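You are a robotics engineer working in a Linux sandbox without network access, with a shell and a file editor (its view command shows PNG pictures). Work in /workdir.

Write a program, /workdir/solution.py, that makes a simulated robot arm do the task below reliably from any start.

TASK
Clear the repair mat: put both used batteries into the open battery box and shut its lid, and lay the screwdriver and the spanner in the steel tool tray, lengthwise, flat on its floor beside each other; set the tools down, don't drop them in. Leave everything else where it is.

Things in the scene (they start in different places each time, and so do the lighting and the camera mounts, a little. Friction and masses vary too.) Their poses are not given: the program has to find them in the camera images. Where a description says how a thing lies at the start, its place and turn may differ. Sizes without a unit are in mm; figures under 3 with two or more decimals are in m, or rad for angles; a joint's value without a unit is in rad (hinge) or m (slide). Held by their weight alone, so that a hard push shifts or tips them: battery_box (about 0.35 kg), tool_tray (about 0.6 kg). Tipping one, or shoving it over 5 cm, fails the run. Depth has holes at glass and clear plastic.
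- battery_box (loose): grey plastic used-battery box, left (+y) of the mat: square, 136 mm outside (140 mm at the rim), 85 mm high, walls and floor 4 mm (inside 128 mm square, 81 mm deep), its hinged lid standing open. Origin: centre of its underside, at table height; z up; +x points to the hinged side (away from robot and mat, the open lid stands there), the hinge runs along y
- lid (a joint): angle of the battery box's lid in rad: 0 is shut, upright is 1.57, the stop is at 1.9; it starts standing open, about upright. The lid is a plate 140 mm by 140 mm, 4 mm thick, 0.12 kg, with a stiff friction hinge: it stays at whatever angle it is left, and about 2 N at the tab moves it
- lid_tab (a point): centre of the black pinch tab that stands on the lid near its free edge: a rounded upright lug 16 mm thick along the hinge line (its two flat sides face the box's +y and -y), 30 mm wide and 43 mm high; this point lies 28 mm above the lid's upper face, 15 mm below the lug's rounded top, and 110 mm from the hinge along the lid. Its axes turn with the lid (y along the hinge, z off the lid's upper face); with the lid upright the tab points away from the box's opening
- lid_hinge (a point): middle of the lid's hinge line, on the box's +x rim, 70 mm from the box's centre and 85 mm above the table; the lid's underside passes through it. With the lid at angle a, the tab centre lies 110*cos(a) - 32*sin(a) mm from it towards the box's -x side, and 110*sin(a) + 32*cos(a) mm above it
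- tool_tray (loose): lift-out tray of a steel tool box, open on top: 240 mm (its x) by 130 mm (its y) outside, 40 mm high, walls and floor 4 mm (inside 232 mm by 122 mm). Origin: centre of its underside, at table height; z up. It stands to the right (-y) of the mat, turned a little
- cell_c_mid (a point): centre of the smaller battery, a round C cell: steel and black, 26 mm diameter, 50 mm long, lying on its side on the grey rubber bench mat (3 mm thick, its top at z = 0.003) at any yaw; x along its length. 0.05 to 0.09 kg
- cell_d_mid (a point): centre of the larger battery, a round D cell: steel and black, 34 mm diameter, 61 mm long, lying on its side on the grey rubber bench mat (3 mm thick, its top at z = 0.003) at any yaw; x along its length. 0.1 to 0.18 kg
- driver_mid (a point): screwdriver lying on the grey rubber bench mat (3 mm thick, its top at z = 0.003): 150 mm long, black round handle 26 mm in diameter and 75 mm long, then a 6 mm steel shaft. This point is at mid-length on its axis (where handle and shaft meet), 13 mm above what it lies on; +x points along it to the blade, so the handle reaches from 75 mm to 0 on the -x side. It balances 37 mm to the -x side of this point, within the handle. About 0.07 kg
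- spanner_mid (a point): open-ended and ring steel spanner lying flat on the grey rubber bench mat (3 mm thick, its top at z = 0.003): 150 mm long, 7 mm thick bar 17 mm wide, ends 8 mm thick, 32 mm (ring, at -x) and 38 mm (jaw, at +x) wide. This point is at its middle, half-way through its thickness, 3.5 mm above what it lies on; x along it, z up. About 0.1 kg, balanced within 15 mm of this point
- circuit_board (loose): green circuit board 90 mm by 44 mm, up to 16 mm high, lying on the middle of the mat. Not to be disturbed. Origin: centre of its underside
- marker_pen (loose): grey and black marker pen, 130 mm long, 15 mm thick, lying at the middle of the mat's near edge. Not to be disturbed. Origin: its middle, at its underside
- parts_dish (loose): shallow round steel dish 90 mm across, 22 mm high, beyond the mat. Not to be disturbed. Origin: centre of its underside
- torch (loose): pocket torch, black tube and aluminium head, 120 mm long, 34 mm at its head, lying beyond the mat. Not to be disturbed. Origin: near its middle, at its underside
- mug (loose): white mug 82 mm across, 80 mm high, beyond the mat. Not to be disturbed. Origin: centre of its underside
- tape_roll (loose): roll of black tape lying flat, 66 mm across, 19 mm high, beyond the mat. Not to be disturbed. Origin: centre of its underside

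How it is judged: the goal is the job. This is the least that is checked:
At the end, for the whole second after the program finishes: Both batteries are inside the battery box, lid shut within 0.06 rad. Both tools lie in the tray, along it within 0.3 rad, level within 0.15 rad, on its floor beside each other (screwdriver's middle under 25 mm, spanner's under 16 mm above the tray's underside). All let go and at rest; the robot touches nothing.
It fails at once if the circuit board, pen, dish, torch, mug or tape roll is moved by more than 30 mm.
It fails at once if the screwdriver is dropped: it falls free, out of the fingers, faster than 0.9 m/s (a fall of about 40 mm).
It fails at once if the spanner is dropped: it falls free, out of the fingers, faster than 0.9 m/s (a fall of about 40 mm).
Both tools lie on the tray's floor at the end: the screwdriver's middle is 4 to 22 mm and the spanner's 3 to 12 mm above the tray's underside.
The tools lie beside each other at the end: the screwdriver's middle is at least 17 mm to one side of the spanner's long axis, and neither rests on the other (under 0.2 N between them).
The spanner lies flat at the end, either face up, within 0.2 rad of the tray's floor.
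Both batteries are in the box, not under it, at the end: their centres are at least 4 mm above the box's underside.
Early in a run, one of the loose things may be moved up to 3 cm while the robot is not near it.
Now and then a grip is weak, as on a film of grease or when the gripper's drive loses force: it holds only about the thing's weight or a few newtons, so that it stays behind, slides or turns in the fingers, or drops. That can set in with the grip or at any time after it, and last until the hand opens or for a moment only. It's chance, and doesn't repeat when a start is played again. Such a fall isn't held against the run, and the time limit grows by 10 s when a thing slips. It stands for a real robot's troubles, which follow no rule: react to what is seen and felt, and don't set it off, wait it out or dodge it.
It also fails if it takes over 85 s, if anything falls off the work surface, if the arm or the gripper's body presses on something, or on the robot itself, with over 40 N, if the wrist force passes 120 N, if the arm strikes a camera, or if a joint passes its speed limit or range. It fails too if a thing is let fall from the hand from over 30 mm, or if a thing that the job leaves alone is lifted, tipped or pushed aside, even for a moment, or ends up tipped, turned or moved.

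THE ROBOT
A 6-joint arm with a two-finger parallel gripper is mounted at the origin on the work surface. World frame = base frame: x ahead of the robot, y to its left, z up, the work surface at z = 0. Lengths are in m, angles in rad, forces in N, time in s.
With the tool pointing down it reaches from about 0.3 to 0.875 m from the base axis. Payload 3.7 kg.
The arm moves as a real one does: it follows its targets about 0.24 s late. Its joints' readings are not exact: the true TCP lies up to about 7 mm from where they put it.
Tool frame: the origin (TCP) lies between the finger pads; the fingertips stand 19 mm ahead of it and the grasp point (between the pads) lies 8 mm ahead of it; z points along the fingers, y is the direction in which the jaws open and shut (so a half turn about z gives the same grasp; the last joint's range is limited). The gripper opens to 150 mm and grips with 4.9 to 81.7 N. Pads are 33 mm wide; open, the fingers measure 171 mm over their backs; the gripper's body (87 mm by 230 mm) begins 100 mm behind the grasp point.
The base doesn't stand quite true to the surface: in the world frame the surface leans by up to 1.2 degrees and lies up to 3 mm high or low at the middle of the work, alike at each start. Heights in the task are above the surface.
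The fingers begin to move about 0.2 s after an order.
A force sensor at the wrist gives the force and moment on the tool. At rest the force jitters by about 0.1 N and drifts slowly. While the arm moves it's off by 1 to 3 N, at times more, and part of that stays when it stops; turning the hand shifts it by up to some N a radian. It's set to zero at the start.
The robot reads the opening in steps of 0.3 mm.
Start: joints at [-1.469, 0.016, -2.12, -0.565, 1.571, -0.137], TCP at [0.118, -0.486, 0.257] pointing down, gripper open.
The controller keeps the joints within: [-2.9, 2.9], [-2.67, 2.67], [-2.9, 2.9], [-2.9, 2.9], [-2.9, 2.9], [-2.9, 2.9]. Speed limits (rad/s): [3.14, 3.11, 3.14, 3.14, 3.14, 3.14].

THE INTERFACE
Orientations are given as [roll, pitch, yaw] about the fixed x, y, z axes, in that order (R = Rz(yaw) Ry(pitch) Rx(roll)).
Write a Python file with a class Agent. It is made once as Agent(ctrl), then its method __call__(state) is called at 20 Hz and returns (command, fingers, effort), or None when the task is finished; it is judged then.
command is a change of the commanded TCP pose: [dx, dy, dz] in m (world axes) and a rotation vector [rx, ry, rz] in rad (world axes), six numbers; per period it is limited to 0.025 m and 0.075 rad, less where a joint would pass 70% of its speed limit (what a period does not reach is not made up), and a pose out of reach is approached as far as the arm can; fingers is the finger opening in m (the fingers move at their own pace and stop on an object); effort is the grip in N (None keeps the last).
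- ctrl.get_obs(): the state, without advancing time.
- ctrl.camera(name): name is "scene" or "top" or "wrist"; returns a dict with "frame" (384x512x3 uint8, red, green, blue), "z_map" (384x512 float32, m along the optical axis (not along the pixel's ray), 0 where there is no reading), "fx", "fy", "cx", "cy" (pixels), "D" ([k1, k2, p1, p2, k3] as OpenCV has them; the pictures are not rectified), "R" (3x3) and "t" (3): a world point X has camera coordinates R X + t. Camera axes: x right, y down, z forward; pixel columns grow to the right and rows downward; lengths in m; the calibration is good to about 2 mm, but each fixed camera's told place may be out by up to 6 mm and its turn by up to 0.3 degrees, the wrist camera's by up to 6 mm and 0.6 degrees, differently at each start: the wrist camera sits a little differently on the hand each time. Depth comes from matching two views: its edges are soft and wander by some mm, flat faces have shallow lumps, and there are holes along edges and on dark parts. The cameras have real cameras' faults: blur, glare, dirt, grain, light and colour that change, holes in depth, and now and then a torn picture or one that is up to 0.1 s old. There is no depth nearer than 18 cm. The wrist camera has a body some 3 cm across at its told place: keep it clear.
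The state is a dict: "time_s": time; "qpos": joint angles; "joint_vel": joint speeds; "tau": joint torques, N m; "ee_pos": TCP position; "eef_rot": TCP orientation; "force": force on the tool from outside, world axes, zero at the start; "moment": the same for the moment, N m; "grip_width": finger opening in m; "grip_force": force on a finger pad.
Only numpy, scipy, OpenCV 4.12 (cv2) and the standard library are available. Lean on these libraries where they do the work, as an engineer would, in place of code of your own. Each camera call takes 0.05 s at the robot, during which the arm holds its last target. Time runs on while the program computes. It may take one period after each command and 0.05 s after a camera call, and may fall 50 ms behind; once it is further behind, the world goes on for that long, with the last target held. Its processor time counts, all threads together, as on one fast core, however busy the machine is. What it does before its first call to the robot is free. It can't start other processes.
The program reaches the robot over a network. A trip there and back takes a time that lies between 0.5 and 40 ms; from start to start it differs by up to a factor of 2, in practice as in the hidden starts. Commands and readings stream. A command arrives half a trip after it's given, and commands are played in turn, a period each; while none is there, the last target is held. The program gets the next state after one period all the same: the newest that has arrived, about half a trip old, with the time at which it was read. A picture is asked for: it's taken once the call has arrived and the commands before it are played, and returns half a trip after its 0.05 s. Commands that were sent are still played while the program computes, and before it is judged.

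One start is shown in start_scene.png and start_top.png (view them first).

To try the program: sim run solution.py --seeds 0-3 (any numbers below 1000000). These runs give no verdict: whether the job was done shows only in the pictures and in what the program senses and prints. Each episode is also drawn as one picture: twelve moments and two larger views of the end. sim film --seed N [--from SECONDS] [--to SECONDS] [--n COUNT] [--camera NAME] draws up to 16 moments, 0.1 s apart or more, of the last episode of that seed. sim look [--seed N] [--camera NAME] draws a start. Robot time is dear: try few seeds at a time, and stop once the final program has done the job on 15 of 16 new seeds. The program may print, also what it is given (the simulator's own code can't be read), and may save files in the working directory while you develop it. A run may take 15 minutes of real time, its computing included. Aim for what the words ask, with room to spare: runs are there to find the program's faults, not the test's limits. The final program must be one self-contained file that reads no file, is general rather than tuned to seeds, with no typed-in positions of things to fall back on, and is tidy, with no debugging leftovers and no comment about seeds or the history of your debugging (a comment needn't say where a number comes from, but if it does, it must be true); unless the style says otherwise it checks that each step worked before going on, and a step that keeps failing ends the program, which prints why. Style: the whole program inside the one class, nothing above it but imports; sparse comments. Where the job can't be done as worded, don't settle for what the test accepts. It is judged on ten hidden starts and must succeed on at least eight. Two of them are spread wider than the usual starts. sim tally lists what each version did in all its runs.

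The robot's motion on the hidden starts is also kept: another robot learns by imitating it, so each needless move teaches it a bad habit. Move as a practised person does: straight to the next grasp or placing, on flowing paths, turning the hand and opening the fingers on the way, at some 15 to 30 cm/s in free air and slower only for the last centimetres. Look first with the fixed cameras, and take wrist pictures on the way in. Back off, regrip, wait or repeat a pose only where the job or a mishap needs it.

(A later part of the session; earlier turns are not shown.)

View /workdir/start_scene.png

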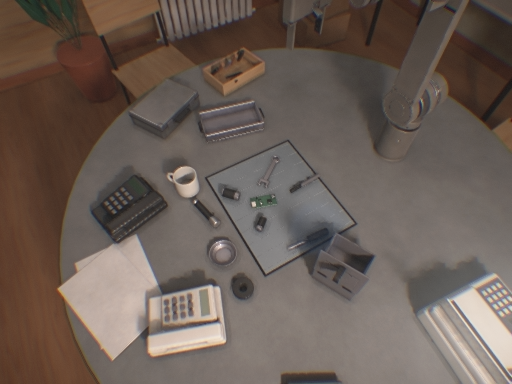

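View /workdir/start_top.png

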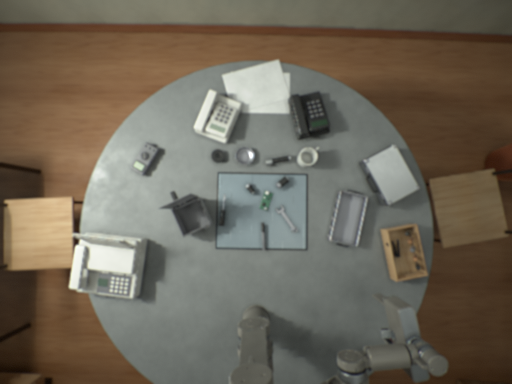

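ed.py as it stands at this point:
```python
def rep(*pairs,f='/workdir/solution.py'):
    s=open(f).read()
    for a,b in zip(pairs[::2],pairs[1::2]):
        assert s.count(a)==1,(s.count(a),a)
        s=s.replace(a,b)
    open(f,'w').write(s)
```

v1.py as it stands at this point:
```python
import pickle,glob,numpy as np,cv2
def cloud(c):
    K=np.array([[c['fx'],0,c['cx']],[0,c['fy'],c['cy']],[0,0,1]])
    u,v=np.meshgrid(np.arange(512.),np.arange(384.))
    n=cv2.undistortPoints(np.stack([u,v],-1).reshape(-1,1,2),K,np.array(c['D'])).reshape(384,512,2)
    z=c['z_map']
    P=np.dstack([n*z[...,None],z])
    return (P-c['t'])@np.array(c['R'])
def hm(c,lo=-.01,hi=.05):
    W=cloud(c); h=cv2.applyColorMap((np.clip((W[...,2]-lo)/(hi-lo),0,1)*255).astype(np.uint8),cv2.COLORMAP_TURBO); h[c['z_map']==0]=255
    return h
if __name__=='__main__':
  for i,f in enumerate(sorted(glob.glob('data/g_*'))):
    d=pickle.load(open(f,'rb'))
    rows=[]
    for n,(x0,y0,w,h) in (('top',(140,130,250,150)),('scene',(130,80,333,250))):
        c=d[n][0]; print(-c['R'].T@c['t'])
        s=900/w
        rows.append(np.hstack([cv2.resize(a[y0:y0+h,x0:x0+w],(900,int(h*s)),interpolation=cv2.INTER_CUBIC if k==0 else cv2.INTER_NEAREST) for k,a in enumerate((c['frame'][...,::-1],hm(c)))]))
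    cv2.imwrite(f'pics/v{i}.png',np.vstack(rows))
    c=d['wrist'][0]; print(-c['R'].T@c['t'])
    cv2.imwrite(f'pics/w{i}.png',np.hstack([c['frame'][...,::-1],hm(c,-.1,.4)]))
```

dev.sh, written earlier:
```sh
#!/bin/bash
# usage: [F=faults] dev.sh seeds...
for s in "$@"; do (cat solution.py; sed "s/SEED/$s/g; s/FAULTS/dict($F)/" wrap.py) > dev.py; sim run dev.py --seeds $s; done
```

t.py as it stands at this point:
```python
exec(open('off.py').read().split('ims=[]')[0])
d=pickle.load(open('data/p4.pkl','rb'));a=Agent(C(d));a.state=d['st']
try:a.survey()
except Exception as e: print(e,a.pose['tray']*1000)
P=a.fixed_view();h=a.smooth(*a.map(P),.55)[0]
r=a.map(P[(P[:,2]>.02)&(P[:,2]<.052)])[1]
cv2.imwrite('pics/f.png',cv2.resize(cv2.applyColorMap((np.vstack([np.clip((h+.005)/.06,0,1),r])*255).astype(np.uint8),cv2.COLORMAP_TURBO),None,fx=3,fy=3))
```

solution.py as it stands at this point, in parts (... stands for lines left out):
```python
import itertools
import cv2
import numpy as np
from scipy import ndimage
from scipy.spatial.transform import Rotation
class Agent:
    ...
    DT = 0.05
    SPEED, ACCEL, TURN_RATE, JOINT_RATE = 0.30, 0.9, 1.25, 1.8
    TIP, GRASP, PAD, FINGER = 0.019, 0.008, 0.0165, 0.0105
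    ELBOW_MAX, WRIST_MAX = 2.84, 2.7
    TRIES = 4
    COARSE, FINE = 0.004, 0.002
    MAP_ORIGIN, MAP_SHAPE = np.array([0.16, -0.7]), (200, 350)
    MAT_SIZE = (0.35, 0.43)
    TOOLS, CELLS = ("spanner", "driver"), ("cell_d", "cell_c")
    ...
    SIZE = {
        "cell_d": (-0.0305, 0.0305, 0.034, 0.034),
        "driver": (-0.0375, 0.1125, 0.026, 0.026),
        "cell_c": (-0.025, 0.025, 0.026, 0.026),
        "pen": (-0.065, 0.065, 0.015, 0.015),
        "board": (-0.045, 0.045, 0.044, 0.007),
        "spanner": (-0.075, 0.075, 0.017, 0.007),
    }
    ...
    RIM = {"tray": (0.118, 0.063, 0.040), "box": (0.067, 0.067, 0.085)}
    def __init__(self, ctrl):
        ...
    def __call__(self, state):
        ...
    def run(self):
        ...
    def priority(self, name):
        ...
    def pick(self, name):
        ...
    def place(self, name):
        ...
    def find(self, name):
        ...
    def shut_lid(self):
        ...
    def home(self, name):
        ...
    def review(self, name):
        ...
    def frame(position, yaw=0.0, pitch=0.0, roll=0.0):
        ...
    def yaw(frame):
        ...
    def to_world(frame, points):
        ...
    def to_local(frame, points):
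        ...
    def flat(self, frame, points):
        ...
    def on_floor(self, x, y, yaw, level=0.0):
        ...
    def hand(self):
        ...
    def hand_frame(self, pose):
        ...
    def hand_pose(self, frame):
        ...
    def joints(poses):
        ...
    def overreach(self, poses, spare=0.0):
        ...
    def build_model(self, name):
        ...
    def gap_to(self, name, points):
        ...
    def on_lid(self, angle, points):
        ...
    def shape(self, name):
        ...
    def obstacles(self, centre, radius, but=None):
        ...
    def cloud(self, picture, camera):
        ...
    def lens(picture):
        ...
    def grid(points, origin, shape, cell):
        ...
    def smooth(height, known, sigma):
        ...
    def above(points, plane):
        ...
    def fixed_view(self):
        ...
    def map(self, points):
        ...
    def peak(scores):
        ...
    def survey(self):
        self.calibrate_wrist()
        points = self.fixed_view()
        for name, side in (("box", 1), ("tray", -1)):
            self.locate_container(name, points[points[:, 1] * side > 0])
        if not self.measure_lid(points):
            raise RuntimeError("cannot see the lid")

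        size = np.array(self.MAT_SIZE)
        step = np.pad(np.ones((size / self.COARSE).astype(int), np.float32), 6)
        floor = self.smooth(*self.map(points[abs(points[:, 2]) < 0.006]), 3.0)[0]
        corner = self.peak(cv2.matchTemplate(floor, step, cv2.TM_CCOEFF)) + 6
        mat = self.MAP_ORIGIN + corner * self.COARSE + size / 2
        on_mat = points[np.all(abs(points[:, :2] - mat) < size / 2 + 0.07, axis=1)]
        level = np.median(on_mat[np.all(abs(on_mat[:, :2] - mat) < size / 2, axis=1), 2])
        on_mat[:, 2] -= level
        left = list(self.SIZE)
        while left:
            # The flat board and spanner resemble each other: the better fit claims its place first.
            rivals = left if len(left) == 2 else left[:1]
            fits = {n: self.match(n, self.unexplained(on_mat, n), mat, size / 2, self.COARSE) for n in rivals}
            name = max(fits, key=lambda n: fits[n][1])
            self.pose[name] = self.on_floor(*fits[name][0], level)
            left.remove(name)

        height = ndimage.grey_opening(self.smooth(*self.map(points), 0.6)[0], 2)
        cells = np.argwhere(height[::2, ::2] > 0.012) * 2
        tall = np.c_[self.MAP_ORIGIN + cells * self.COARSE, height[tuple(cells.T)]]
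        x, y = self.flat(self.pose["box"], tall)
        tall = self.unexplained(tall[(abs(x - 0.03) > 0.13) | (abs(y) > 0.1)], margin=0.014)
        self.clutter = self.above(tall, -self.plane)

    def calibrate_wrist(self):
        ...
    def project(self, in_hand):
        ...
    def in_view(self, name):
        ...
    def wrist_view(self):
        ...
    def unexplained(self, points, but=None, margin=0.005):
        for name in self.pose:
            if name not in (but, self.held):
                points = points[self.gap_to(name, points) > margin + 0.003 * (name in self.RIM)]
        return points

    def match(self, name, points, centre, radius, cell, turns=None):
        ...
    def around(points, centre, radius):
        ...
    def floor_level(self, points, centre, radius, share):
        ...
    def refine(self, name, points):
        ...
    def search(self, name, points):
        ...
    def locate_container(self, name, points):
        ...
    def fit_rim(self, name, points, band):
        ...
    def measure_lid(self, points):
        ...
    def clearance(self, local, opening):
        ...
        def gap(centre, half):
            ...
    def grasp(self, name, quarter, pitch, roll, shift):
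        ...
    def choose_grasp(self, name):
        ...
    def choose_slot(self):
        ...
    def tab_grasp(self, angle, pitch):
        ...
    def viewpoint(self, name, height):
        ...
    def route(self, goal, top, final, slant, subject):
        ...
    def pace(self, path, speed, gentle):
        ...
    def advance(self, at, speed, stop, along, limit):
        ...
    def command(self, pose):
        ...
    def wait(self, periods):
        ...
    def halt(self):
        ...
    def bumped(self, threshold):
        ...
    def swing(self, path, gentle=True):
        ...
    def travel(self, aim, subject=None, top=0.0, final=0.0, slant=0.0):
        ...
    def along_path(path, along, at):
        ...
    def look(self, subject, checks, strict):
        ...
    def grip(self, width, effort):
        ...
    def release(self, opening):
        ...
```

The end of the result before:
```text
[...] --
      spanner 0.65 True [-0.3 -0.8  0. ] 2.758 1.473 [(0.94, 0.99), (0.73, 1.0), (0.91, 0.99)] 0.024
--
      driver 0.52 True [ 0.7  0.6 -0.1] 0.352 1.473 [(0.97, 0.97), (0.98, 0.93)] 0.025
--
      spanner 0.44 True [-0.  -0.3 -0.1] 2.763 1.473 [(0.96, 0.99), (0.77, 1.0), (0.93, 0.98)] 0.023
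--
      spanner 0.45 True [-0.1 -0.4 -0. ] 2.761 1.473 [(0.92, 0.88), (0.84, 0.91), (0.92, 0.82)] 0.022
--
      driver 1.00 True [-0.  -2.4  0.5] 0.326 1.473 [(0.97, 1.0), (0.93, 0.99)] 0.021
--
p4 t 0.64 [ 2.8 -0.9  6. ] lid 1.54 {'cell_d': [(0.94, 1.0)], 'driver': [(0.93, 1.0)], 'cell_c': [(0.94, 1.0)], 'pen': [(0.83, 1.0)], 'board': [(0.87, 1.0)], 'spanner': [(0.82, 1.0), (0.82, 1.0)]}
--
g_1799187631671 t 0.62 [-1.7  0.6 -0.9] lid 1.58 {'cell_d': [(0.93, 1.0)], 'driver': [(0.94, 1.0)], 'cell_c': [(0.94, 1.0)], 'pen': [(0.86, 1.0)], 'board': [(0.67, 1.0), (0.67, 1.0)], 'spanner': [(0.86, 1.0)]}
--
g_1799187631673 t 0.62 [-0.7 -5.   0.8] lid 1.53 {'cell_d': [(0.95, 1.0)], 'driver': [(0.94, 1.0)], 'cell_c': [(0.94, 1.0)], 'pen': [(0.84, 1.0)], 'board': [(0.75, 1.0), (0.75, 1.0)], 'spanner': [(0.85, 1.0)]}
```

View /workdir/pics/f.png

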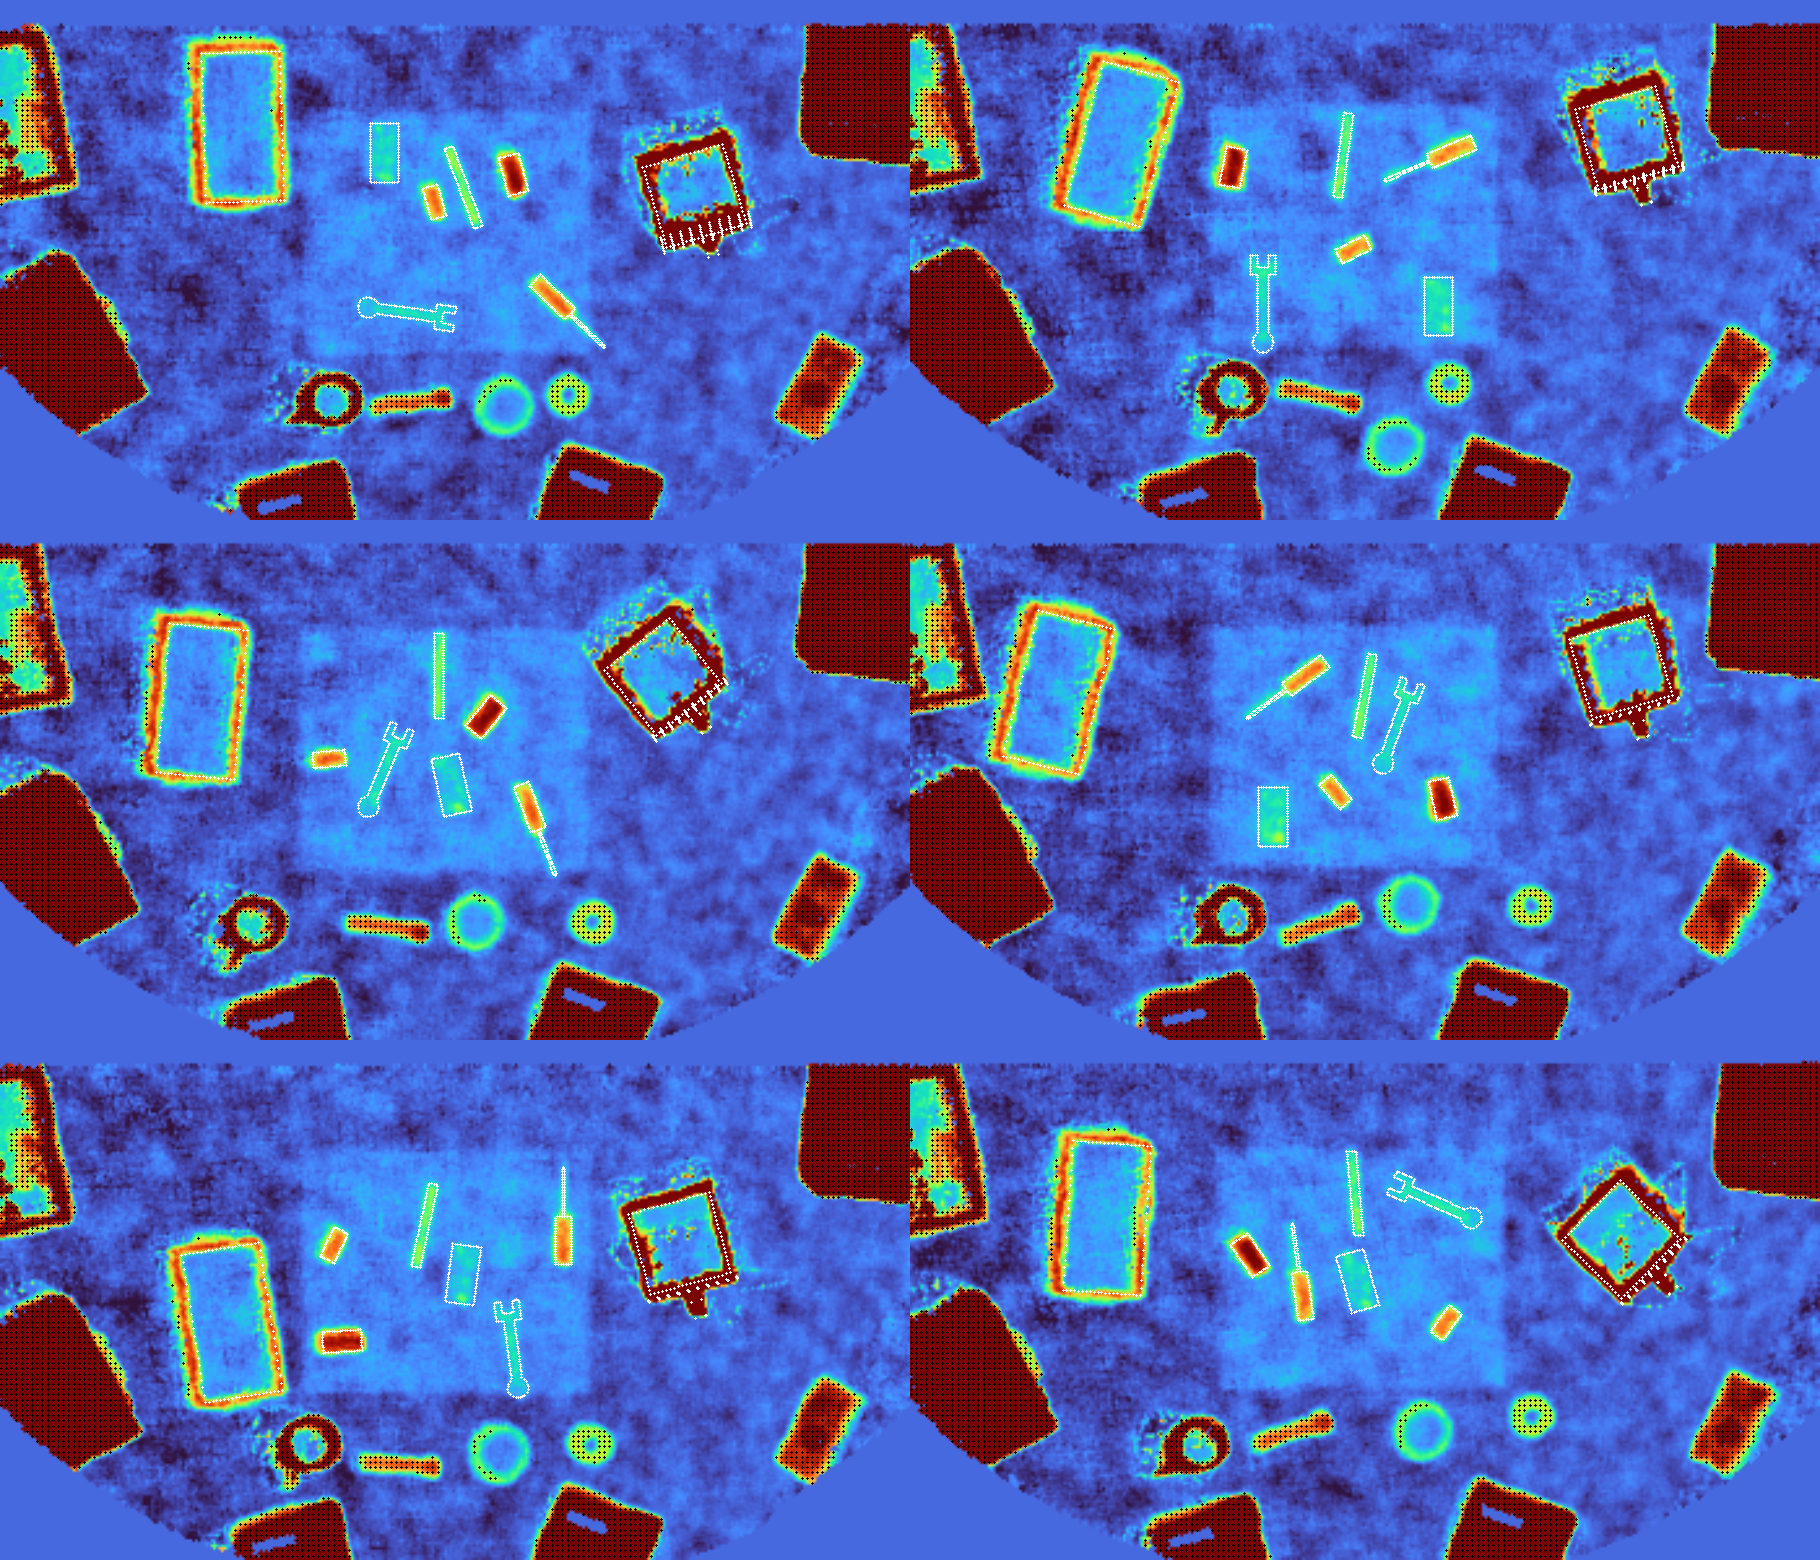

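```bash
cd /workdir; python3 - <<'E'
from ed import rep
rep('height[::2, ::2] > 0.012','height[::2, ::2] > 0.009','margin + 0.003 * (name in self.RIM)','margin * (1.7 if name in self.RIM else 1)')
E
./dev.sh 19; cat data/r_19.txt
```

```text
seed 19: ran (42.91 s, 0.62 s of it while the program computed)
  peaks (forces smoothed over 0.04 s; joint_speed as a share of its limit): {'wrist_N': 11.19, 'joint_speed': 0.56}
  printed:
    37.5 s: lid still open by 0.05 rad
    Done: tools in the tray, batteries in the box, lid shut.
seed 19 drawn, picture: /workdir/pics/film_7_19.png
1 run
 0.00    lid True 1.3705082321765376
 0.00 survey cell_d [ 427.4   87.5 3399.7] (0.96, 1.0)
 0.00 survey driver [614.7 147.9 800.8] (0.95, 1.0)
 0.00 survey cell_c [ 468.   -35.1 3392.9] (0.94, 1.0)
 0.00 survey pen [446.9  11.1 344.3] (0.88, 1.0)
 0.00 survey board [ 394.6 -110.5 3129.9] (0.78, 1.0)
 0.00 survey spanner [ 639.   -76.4 1444. ] (0.87, 1.0)
 0.00 survey board [ 394.6 -110.5    0. ] (0.78, 1.0)
 0.00 travel ('spanner', 0.165, 0.07, 0.2) [  639.1   -76.1    24.4 -1697.6   -15.9    -2.4]
 4.03    see spanner True view 0.49 [-3.2  6.7  0.5] yaw 1.432 (0.9, 0.58) hand [  3.3  13.7 101.4]
 4.36    see spanner True view 0.45 [ 0.2 -0.4 -0. ] yaw 1.428 (0.91, 0.54) hand [ 5.9 12.3 72.4]
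 5.14  end None [  632.5   -78.3    24.9 -1713.1   -19.6    -4.4] open 33.0
 5.59  grip True 16.1 err [ 0.2 -0.   1.1  0.1 -0.8  0.8] [-3.8  1.2  5.3]
 5.59 travel ('tray', 0.125, 0.055) [  354.6  -356.4    30.6 -3105.7    -5.     15.3]
 6.89    see tray True view 0.40 [-6.8 -2.2  2.7] yaw 0.030  hand [147.4 112.3 117.6]
 7.22    see tray True view 0.30 [-0.5 -0.6 -0.4] yaw 0.030  hand [ 88.8  55.3 118.4]
 7.55    see tray True view 0.29 [ 3.1 -0.9 -0.2] yaw 0.031  hand [ 30.5   1.8 113.1]
 8.28  end None [  350.5  -360.2    32.8 -3110.7   -10.7    12.4] open 0.0
 8.58  release err [ 0.2 -0.5  1.8 -0.  -0.3  0.8] [ 0.3 -0.9  0. ] [array([ -0. , -28. ,  25.3])]
 8.58 travel ('driver', 0.165, 0.07, 0.2) [  614.8   148.2    22.1 -2340.8   -14.2     7.6]
 9.43    see spanner True view 0.61 [ -1.1   0.8 -11.1] yaw 0.030 (0.91, 0.8) hand [ 24.3  38.3 134.4]
 9.43    review spanner True [ -1.  -27.8   4.3] -0.00
11.47    see driver True view 0.48 [-24.8  24.2   0.4] yaw 0.811 (0.97, 0.93) hand [ 43.1   4.  104.3]
11.79    see driver True view 0.45 [-4.7 -0.4  0. ] yaw 0.804 (0.93, 0.89) hand [42.4 10.9 73. ]
12.88  end None [  577.3   143.6    22.8 -2337.6   -22.1     3.7] open 42.0
13.32  grip True 24.4 err [0.4 0.  1.1 0.  0.3 0.7] [-2.7 -0.   4.4]
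13.32 travel ('tray', 0.125, 0.055) [  311.4  -309.4    33.5 -3110.7   -10.7    12.4]
15.38    see tray True view 0.50 [-1.9  1.3 -0. ] yaw 0.028  hand [ 15.4 105.  117.8]
15.38    see spanner True view 0.55 [ 2.  -0.4 -0.1] yaw 0.025 (0.91, 1.0) hand [ 11.5 134.4 113.3]
15.71    see tray True view 0.44 [-0.5 -0.6 -0. ] yaw 0.031  hand [-23.6  39.3 103.1]
16.33  end None [  309.   -308.9    33.5 -3110.1    -9.7    12.6] open 0.0
16.63  release err [ 0.2 -0.5  1.8 -0.  -0.5  0.8] [ 0.1 -0.6 -0.3] [array([-37.5,  24. ,  26.3])]
16.63 travel ('cell_d', 0.165, 0.07, 0.4) [ 425.6   87.4   27.3  261.6 -241.8  -14.2]
17.73    see driver True view 0.63 [  4.7   0.3 -11.6] yaw 0.031 (0.98, 0.96) hand [  2.   42.2 163.8]
17.73    review driver True [-32.6  23.8   4.1] -0.00
19.47    see cell_d True view 0.67 [5.7 1.2 1.8] yaw -2.878 (0.97, 0.99) hand [ -76.  -128.9  191.2]
19.80    see cell_d True view 1.00 [ 0.1 -0.3  0.1] yaw -2.869 (0.97, 1.0) hand [-67.7 -83.5 185.8]
20.18    see cell_d True view 1.00 [ 0.6 -0.3 -0.3] yaw -2.890 (0.97, 1.0) hand [-49.  -34.  155.9]
21.06  end None [ 419.5   85.1   28.9  253.6 -245.6   -9.7] open 50.0
21.51  grip True 33.7 err [ 1.4 -0.2  2.  -0.  -0.6 -0.8] [-4.9 -1.9  7.1]
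21.51 travel ('box', 0.17, 0.1) [ 452.   389.4   26.8  291.  -371.4  -14.6]
22.61    see box True view 0.36 [-16.   -0.4   1.5] yaw 0.285  hand [  -8.2 -164.4  172.5]
22.61    lid True 1.3915388356703322
22.94    see box True view 0.49 [-0.8 -1.3 -0.8] yaw 0.293  hand [ -2.4 -82.1 176.4]
22.94    lid True 1.3905889093576471
23.27    see box True view 0.42 [-0.1  2.3 -0.7] yaw 0.277  hand [ -3.5 -14.6 168.1]
23.27    lid True 1.395757588346511
24.15  end None [ 435.8  385.1   27.1  281.4 -372.9  -11.7] open 0.0
24.45  release err [ 1.5  0.2  2.8 -0.1 -0.3  0.5] [-0.4 -0.2 -0.3] [array([-0. , 24. , 33.2])]
24.45 travel ('cell_c', 0.165, 0.07, 0.4) [ 466.2  -35.2   29.   254.8 -241.9  -14.3]
26.00    see cell_c True view 1.00 [ 7.6  0.7 -0.4] yaw -2.860 (0.94, 0.99) hand [-33.  197.1 163. ]
26.00    see pen True view 0.65 [ 0.6 -1.8 -0.2] yaw 0.338 (0.88, 0.97) hand [-20.2 149.8 163.5]
26.58    see cell_c True view 0.68 [-2.6 -0.6  1.4] yaw -2.815 (0.97, 0.97) hand [-43.3  45.  153.6]
26.58    see pen False view 0.57 [0. 0. 0.] yaw 0.338 (0.67, 0.84) hand [-28.2  -1.  155.4]
26.91    see cell_c True view 0.68 [-0.6 -1.1  0.4] yaw -2.871 (0.97, 0.94) hand [-30.7  -3.8 106.2]
26.91    see pen True view 0.51 [-8.7  0.1  1.8] yaw 0.370 (0.92, 0.72) hand [ -7.1 -45.8 106.6]
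27.64  end None [ 461.6  -35.8   30.5  272.2 -246.2   -7.9] open 41.5
28.09  grip True 25.6 err [ 1.3 -0.1  1.9  0.1 -0.3 -0.8] [-4.6 -0.3  5.8]
28.09 travel ('box', 0.17, 0.1) [ 450.   335.1   27.   281.4 -372.9  -11.7]
29.49    see box True view 0.27 [ 1.3 -1.3  1.7] yaw 0.293  hand [  14.1 -193.7  175. ]
29.49    lid False 1.395757588346511
29.93    see box True view 0.44 [-1.2 -1.1 -1.2] yaw 0.295  hand [ 12.8 -84.6 173. ]
29.93    lid True 1.3899083460074395
30.85  end None [ 451.3  333.    27.6  298.8 -373.   -10.5] open 0.0
31.15  release err [ 1.5  0.2  2.8 -0.1 -0.   0.3] [-0.4  0.  -0.2] [array([  0. , -28. ,  32.6])]
31.15 travel ('lid', 0.0, 0.03) [522.9 385.8 201.  293.7 126.1  -9.9]
32.10    lid False 1.3899083460074395
32.43    lid True 1.3714446126414697
33.42  end None [520.7 385.1 201.3 293.9 107.6  -9.9] open 45.0
33.92  grip True 16.1 err [ 1.5  0.3  1.9 -0.1 -0.5  0.8] [-1.7 -1.1  2.8]
36.67  release err [ 1.5  0.1  1.5 -0.4  1.2  0.4] [-0.5 -0.3  0.1] [array([-44.4,   0. , 122.8])]
37.47    lid True 0.045771037146668456
37.47    lid True 0.04619295051059892
37.47 travel ('lid', 0.0, 0.03) [ 405.2  349.3  124.9  296.9 -193.   -10. ]
37.47    lid True 0.04317168999573873
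39.28  end None [ 405.1  349.2  124.6  296.9 -193.   -10. ] open 45.0
39.78  grip True 16.1 err [ 1.4  0.2  1.6  0.2 -0.1  0.3] [-2.  -0.6  1.6]
40.63  release err [ 1.3 -0.3  0.7 -0.3  2.7 -0.4] [-1.  -0.2 -0.1] [array([-42.3,  -0. , 123.7])]
41.43    lid True -0.014810773379283854
```

View /workdir/pics/film_7_19.png

```bash
cd /workdir; cat > show.py <<'E'
from v1 import *
import sys
d=pickle.load(open(f'data/r_{sys.argv[1]}.pkl','rb')); t0,t1=(map(float,sys.argv[2:4]) if len(sys.argv)>2 else (1,999))
T=[cv2.putText(cv2.resize(np.hstack([p['frame'][...,::-1],hm(p,-.01,.1)]),(640,240)),'%.1f'%st['time_s'],(5,230),0,.7,(0,255,255),2) for n,p,st,_,_ in d['pics'] if n=='wrist' and t0<st['time_s']<t1][:24]
T+=[T[0]*0]*(-len(T)%3)
L=d['log'];t=np.array([l[0]['time_s'] for l in L]);P=np.array([l[0]['ee_pos'] for l in L]);k=np.r_[True,np.diff(t)>0];t=t[k];P=P[k]
g=np.full((300,1920,3),255,np.uint8)
for s in range(0,int(t[-1]),2): cv2.putText(g,str(s),(int(s/t[-1]*1919),12),0,.4,(0,0,0))
for y,c in ((np.linalg.norm(np.gradient(P,t,axis=0),axis=1)/.4,(255,0,0)),(P[:,2]/.4,(0,160,0)),(np.linalg.norm([l[0]['force'] for l in L],axis=1)[k]/40,(0,0,255))):
    cv2.polylines(g,[np.c_[t/t[-1]*1919,299-y*299].astype(np.int32)],False,c)
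cv2.imwrite('pics/f.png',np.vstack([np.hstack(T[i:i+3]) for i in range(0,len(T),3)]+[g])); cv2.imwrite('pics/g.png',g)
E
cat > tr.py <<'E'
import pickle,sys,numpy as np
np.set_printoptions(precision=1,suppress=True,linewidth=170)
for st,p,o,h in pickle.load(open(f'data/r_{sys.argv[1]}.pkl','rb'))['log'][::int(sys.argv[4]) if len(sys.argv)>4 else 1]:
    if float(sys.argv[2])<st['time_s']<float(sys.argv[3]): print('%.2f'%st['time_s'],p[:3]*1000,st['ee_pos']*1000,st['force'],st['moment']*100,'%.1f %.1f'%(st['grip_width']*1000,st['grip_force']),h)
E
python3 show.py 19; python3 tr.py 19 20.9 22.1;python3 tr.py 19 33.8 37 2
```

View /workdir/pics/f.png

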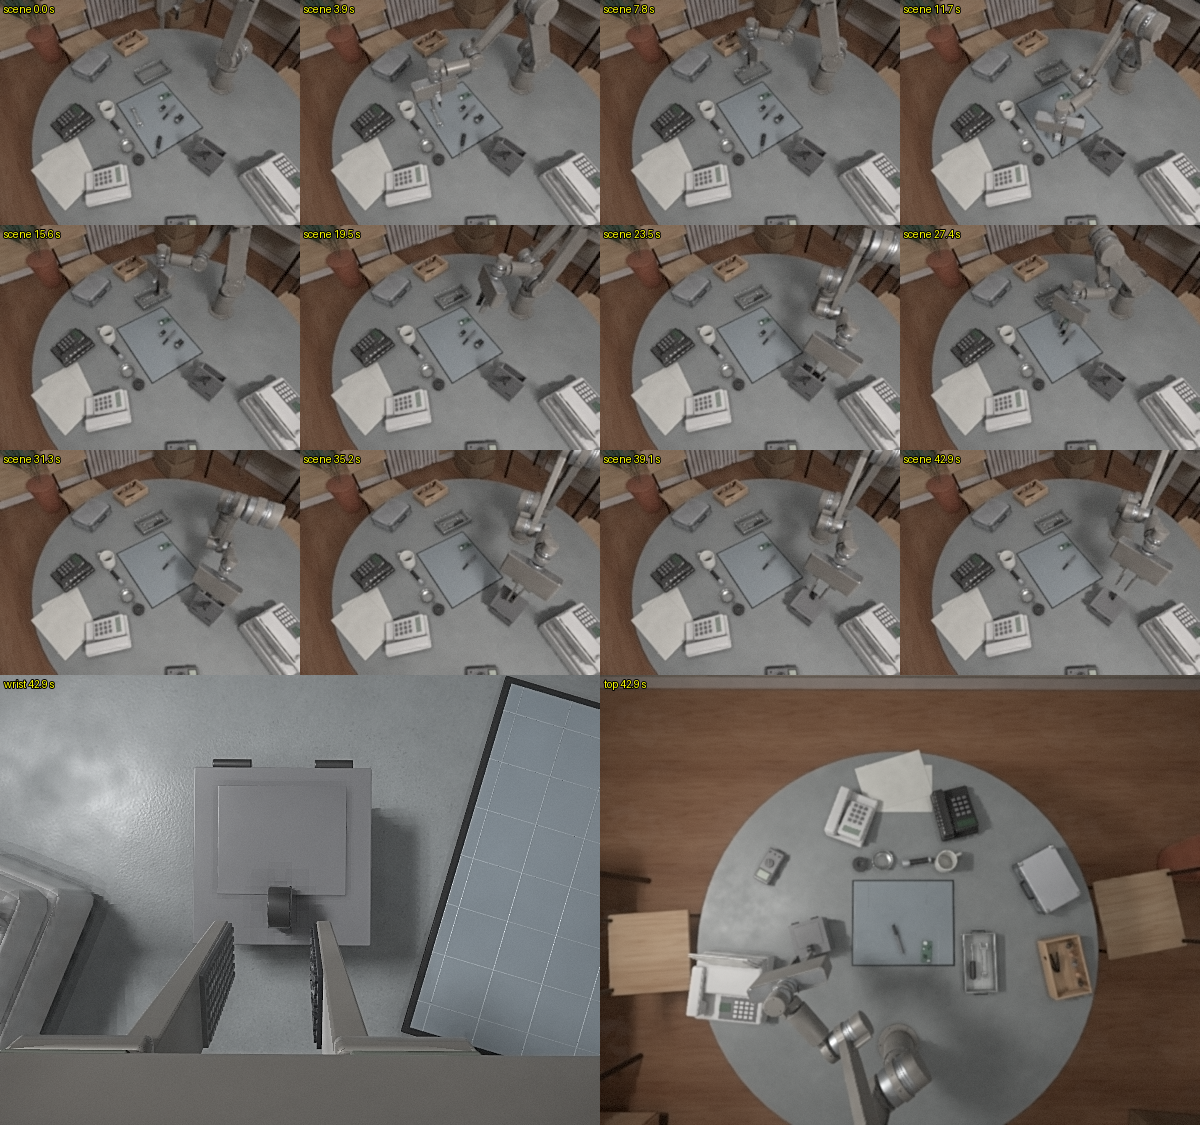

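```text
20.91 [419.5  85.1  29. ] [413.6  82.5  49.1] [-0.2 -0.6  0.3] [-4.4 26.4  0. ] 50.1 0.0 None
20.96 [419.5  85.1  28.9] [415.1  83.   45.1] [-0.2 -0.6 -0.5] [-3.8 26.1  0.4] 50.1 0.0 None
21.01 [419.5  85.1  28.9] [416.5  83.4  41.6] [-0.7 -0.5 -0.8] [-4.3 26.1  0.2] 50.1 0.0 None
21.06 [419.5  85.1  28.9] [417.7  83.7  38.7] [-0.1 -0.6  0. ] [-3.7 25.8 -0.6] 50.1 0.0 None
21.11 [419.5  85.1  28.9] [418.7  84.   36.3] [ 0.2 -0.8  0.1] [-4.1 25.7 -0.5] 50.1 0.0 None
21.16 [419.5  85.1  28.9] [419.4  84.3  34.4] [-0.1 -0.2 -0.2] [-3.7 25.8 -0.4] 50.1 0.0 None
21.21 [419.5  85.1  28.9] [419.9  84.5  33.1] [-0.7  0.1 -0.2] [-3.9 26.2 -0.2] 50.1 0.0 None
21.26 [419.5  85.1  28.9] [420.2  84.7  32.3] [-0.5  0.3 -0.6] [-3.8 25.7 -0.4] 50.1 0.0 None
21.31 [419.5  85.1  28.9] [420.5  84.9  31.7] [-0.5 -0.6 -0.3] [-4.1 26.8  0. ] 48.9 0.0 None
21.36 [419.5  85.1  28.9] [420.6  84.9  31.3] [-0.4 -0.5 -0.4] [-4.4 26.9 -0.1] 42.9 0.0 None
21.41 [419.5  85.1  28.9] [420.8  84.9  31.1] [-0.6 -3.4  1.3] [-60.3  16.5 -13.2] 35.2 0.9 None
21.46 [419.5  85.1  28.9] [420.9  84.9  31. ] [-4. -1.  5.] [-13.3  84.1  -1.7] 33.7 25.0 None
21.51 [419.5  85.1  31.2] [420.9  84.9  31. ] [-4.9 -1.9  7.1] [-35.6  95.1  -6.4] 33.7 25.0 cell_d
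21.56 [419.5  85.1  35.7] [420.9  84.9  31. ] [-5.9 -1.8  8.1] [-35.  106.6  -4.8] 33.7 25.0 cell_d
21.61 [419.5  85.1  42.4] [420.9  84.9  31. ] [-5.9 -1.9  8.5] [-35.2 110.8  -5.4] 33.7 25.0 cell_d
21.66 [419.5  85.1  51.4] [420.9  84.9  31. ] [-3.3 -1.3  4.3] [-25.1  80.6  -2.9] 33.7 25.0 cell_d
21.71 [419.5  85.3  62.7] [420.8  85.   31.1] [-0.3  0.  -1.8] [-2.6 32.9  0.3] 33.7 25.0 cell_d
21.76 [419.7  86.4  76.1] [420.5  85.   31.9] [-0.7 -0.4 -3. ] [-7.  35.6 -0.3] 33.7 25.0 cell_d
21.81 [419.9  88.8  90.7] [420.4  85.   34.6] [-1.  -0.6 -2.8] [-5.9 36.2 -0.2] 33.7 25.0 cell_d
21.86 [420.3  92.6 104.8] [420.4  85.   39.3] [ 0.5 -1.7 -3.3] [-7.2 36.2 -0.2] 33.7 25.0 cell_d
21.91 [420.9  98.4 118.5] [420.5  85.1  46. ] [-0.5 -1.5 -2.3] [-8.2 36.4 -0.4] 33.7 25.0 cell_d
21.96 [421.8 106.4 131.1] [420.8  85.6  54.6] [-0.6 -2.6 -1.5] [-10.5  37.4  -0.8] 33.7 25.0 cell_d
22.01 [422.9 116.4 142.2] [421.4  86.6  65. ] [ 0.7 -1.9 -0.8] [-11.7  36.3  -1.5] 33.7 25.0 cell_d
22.06 [424.1 128.1 151.4] [422.   88.7  76.8] [-1.1 -1.2 -0.7] [-12.4  33.9  -1.3] 33.7 25.0 cell_d
33.87 [520.7 385.1 201.3] [522.1 385.4 203.1] [-1.5  0.   2.4] [-9.8 23.4  7.3] 16.1 10.0 None
33.97 [518.3 384.4 201.5] [522.2 385.4 203.1] [-1.7 -1.1  3.2] [-29.3  30.3   5.5] 16.1 10.0 None
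34.07 [513.  382.8 201.7] [522.4 385.5 203.1] [-2.1 -1.6  6.2] [-37.9  51.1  -3.4] 16.1 10.0 None
34.17 [507.2 381.  201.8] [522.4 385.5 203. ] [-1.8 -1.4  7.9] [-39.5  43.6  -1.1] 16.1 10.0 None
34.27 [501.5 379.3 201.5] [520.3 384.9 203.1] [0.  0.4 7. ] [-21.7   2.3   0.7] 16.1 10.0 None
34.37 [495.7 377.5 200.9] [516.1 383.6 203.3] [-0.1 -1.2  8.5] [-33.5   8.5  -0.1] 16.1 10.0 None
34.47 [489.8 375.7 200. ] [511.1 382.1 203.4] [-0.4 -1.7  9.6] [-43.4   9.5  -1.2] 16.1 10.0 None
34.57 [483.9 373.9 198.7] [505.8 380.5 203.2] [ 0.1 -0.7 10.5] [-52.1  10.5  -1.5] 16.1 10.0 None
34.67 [478.  372.1 197.1] [500.3 378.9 202.8] [-0.9 -1.  10.5] [-50.7  -8.4  -0.5] 16.1 10.0 None
34.77 [471.9 370.2 195.1] [494.7 377.2 202.2] [ 0.5 -1.9  9.8] [-30.4 -57.1   3.5] 16.1 10.0 None
34.87 [465.6 368.3 192.7] [488.9 375.4 201.1] [ 1.  -0.9 10.1] [-34.9 -56.8   0.6] 16.1 10.0 None
34.97 [459.3 366.3 189.7] [482.6 373.5 199.6] [ 0.8 -1.2  6.6] [-24.1 -50.7   2.2] 16.1 10.0 None
35.07 [452.8 364.3 186.1] [476.2 371.5 197.7] [-0.4 -2.   7.3] [-27.5 -43.1   2.1] 16.1 10.0 None
35.17 [446.1 362.3 181.8] [469.9 369.6 195.4] [-0.7 -1.2  9.1] [-32.1 -34.5   0.1] 16.1 10.0 None
35.27 [439.3 360.2 176.7] [463.5 367.7 192.5] [-3.5 -0.7  8.7] [-39.  -23.9  -4.5] 16.1 10.0 None
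35.37 [432.5 358.  170.7] [456.9 365.8 188.9] [-2.  -3.   8.7] [-38.4 -11.6  -7.2] 16.1 10.0 None
35.47 [425.6 355.9 163.6] [450.  363.8 184.4] [-3.2 -1.7  8.7] [-33.1   1.   -8.3] 16.1 10.0 None
35.57 [418.9 353.7 155.1] [443.  361.7 179. ] [-2.7 -1.5  8. ] [-25.   10.1  -5.3] 16.1 10.0 None
35.67 [412.6 351.7 145.4] [435.9 359.5 172.6] [-2.4 -0.6  5.9] [-20.4  17.   -2.8] 16.1 10.0 None
35.77 [408.  350.2 136.7] [428.9 357.3 165.1] [-2.2 -0.9  4.6] [-18.9  23.   -0.4] 16.1 10.0 None
35.87 [405.  349.2 129.7] [422.2 355.2 156.5] [-2.3 -0.8  5. ] [-17.2  28.8   1.3] 16.1 10.0 None
35.97 [402.9 348.6 124.1] [416.1 353.2 147.3] [-1.7  0.5  3.6] [-8.  32.9  5.5] 16.1 10.0 None
36.07 [401.6 348.1 119.8] [411.4 351.7 139. ] [-0.9  1.5  1.5] [ 6.7 16.5 11.3] 16.1 10.0 None
36.17 [401.  347.9 117.8] [408.  350.5 132.1] [-0.2  1.   1.1] [ 9.7  6.9 15.8] 16.1 10.0 None
36.27 [401.  347.9 117.8] [405.7 349.6 126.6] [-0.7  1.1  1.8] [10.5  2.6 17.6] 16.1 10.0 None
36.37 [401.  347.9 117.8] [404.  348.9 122.5] [0.4 1.2 0.7] [10.4  2.1 19.2] 16.1 10.0 None
36.47 [401.  347.9 117.8] [403.2 348.5 120.5] [0.7 1.1 1.4] [ 9.6 -1.1 19.2] 16.1 10.0 None
36.57 [401.  347.9 117.8] [403.  348.3 120.1] [0.5 1.3 1.6] [10.7 -7.6 20. ] 16.1 10.0 None
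36.67 [400.  347.6 119.8] [402.5 348.  119.3] [-0.5 -0.3  0.1] [-14.5  56.3  -2.1] 23.2 0.0 None
36.77 [394.5 346.1 129.5] [402.4 347.9 119. ] [-0.6 -0.1 -0. ] [-13.5  54.6  -0.9] 37.0 0.0 None
36.87 [384.8 343.3 147.1] [401.8 347.7 119.4] [-0.2 -0.  -0.4] [-13.5  53.3  -0.4] 39.6 0.0 None
36.97 [371.6 339.5 170.8] [399.  346.7 123.1] [-0.6 -0.   0.2] [-13.5  55.3  -0.4] 39.9 0.0 None
```

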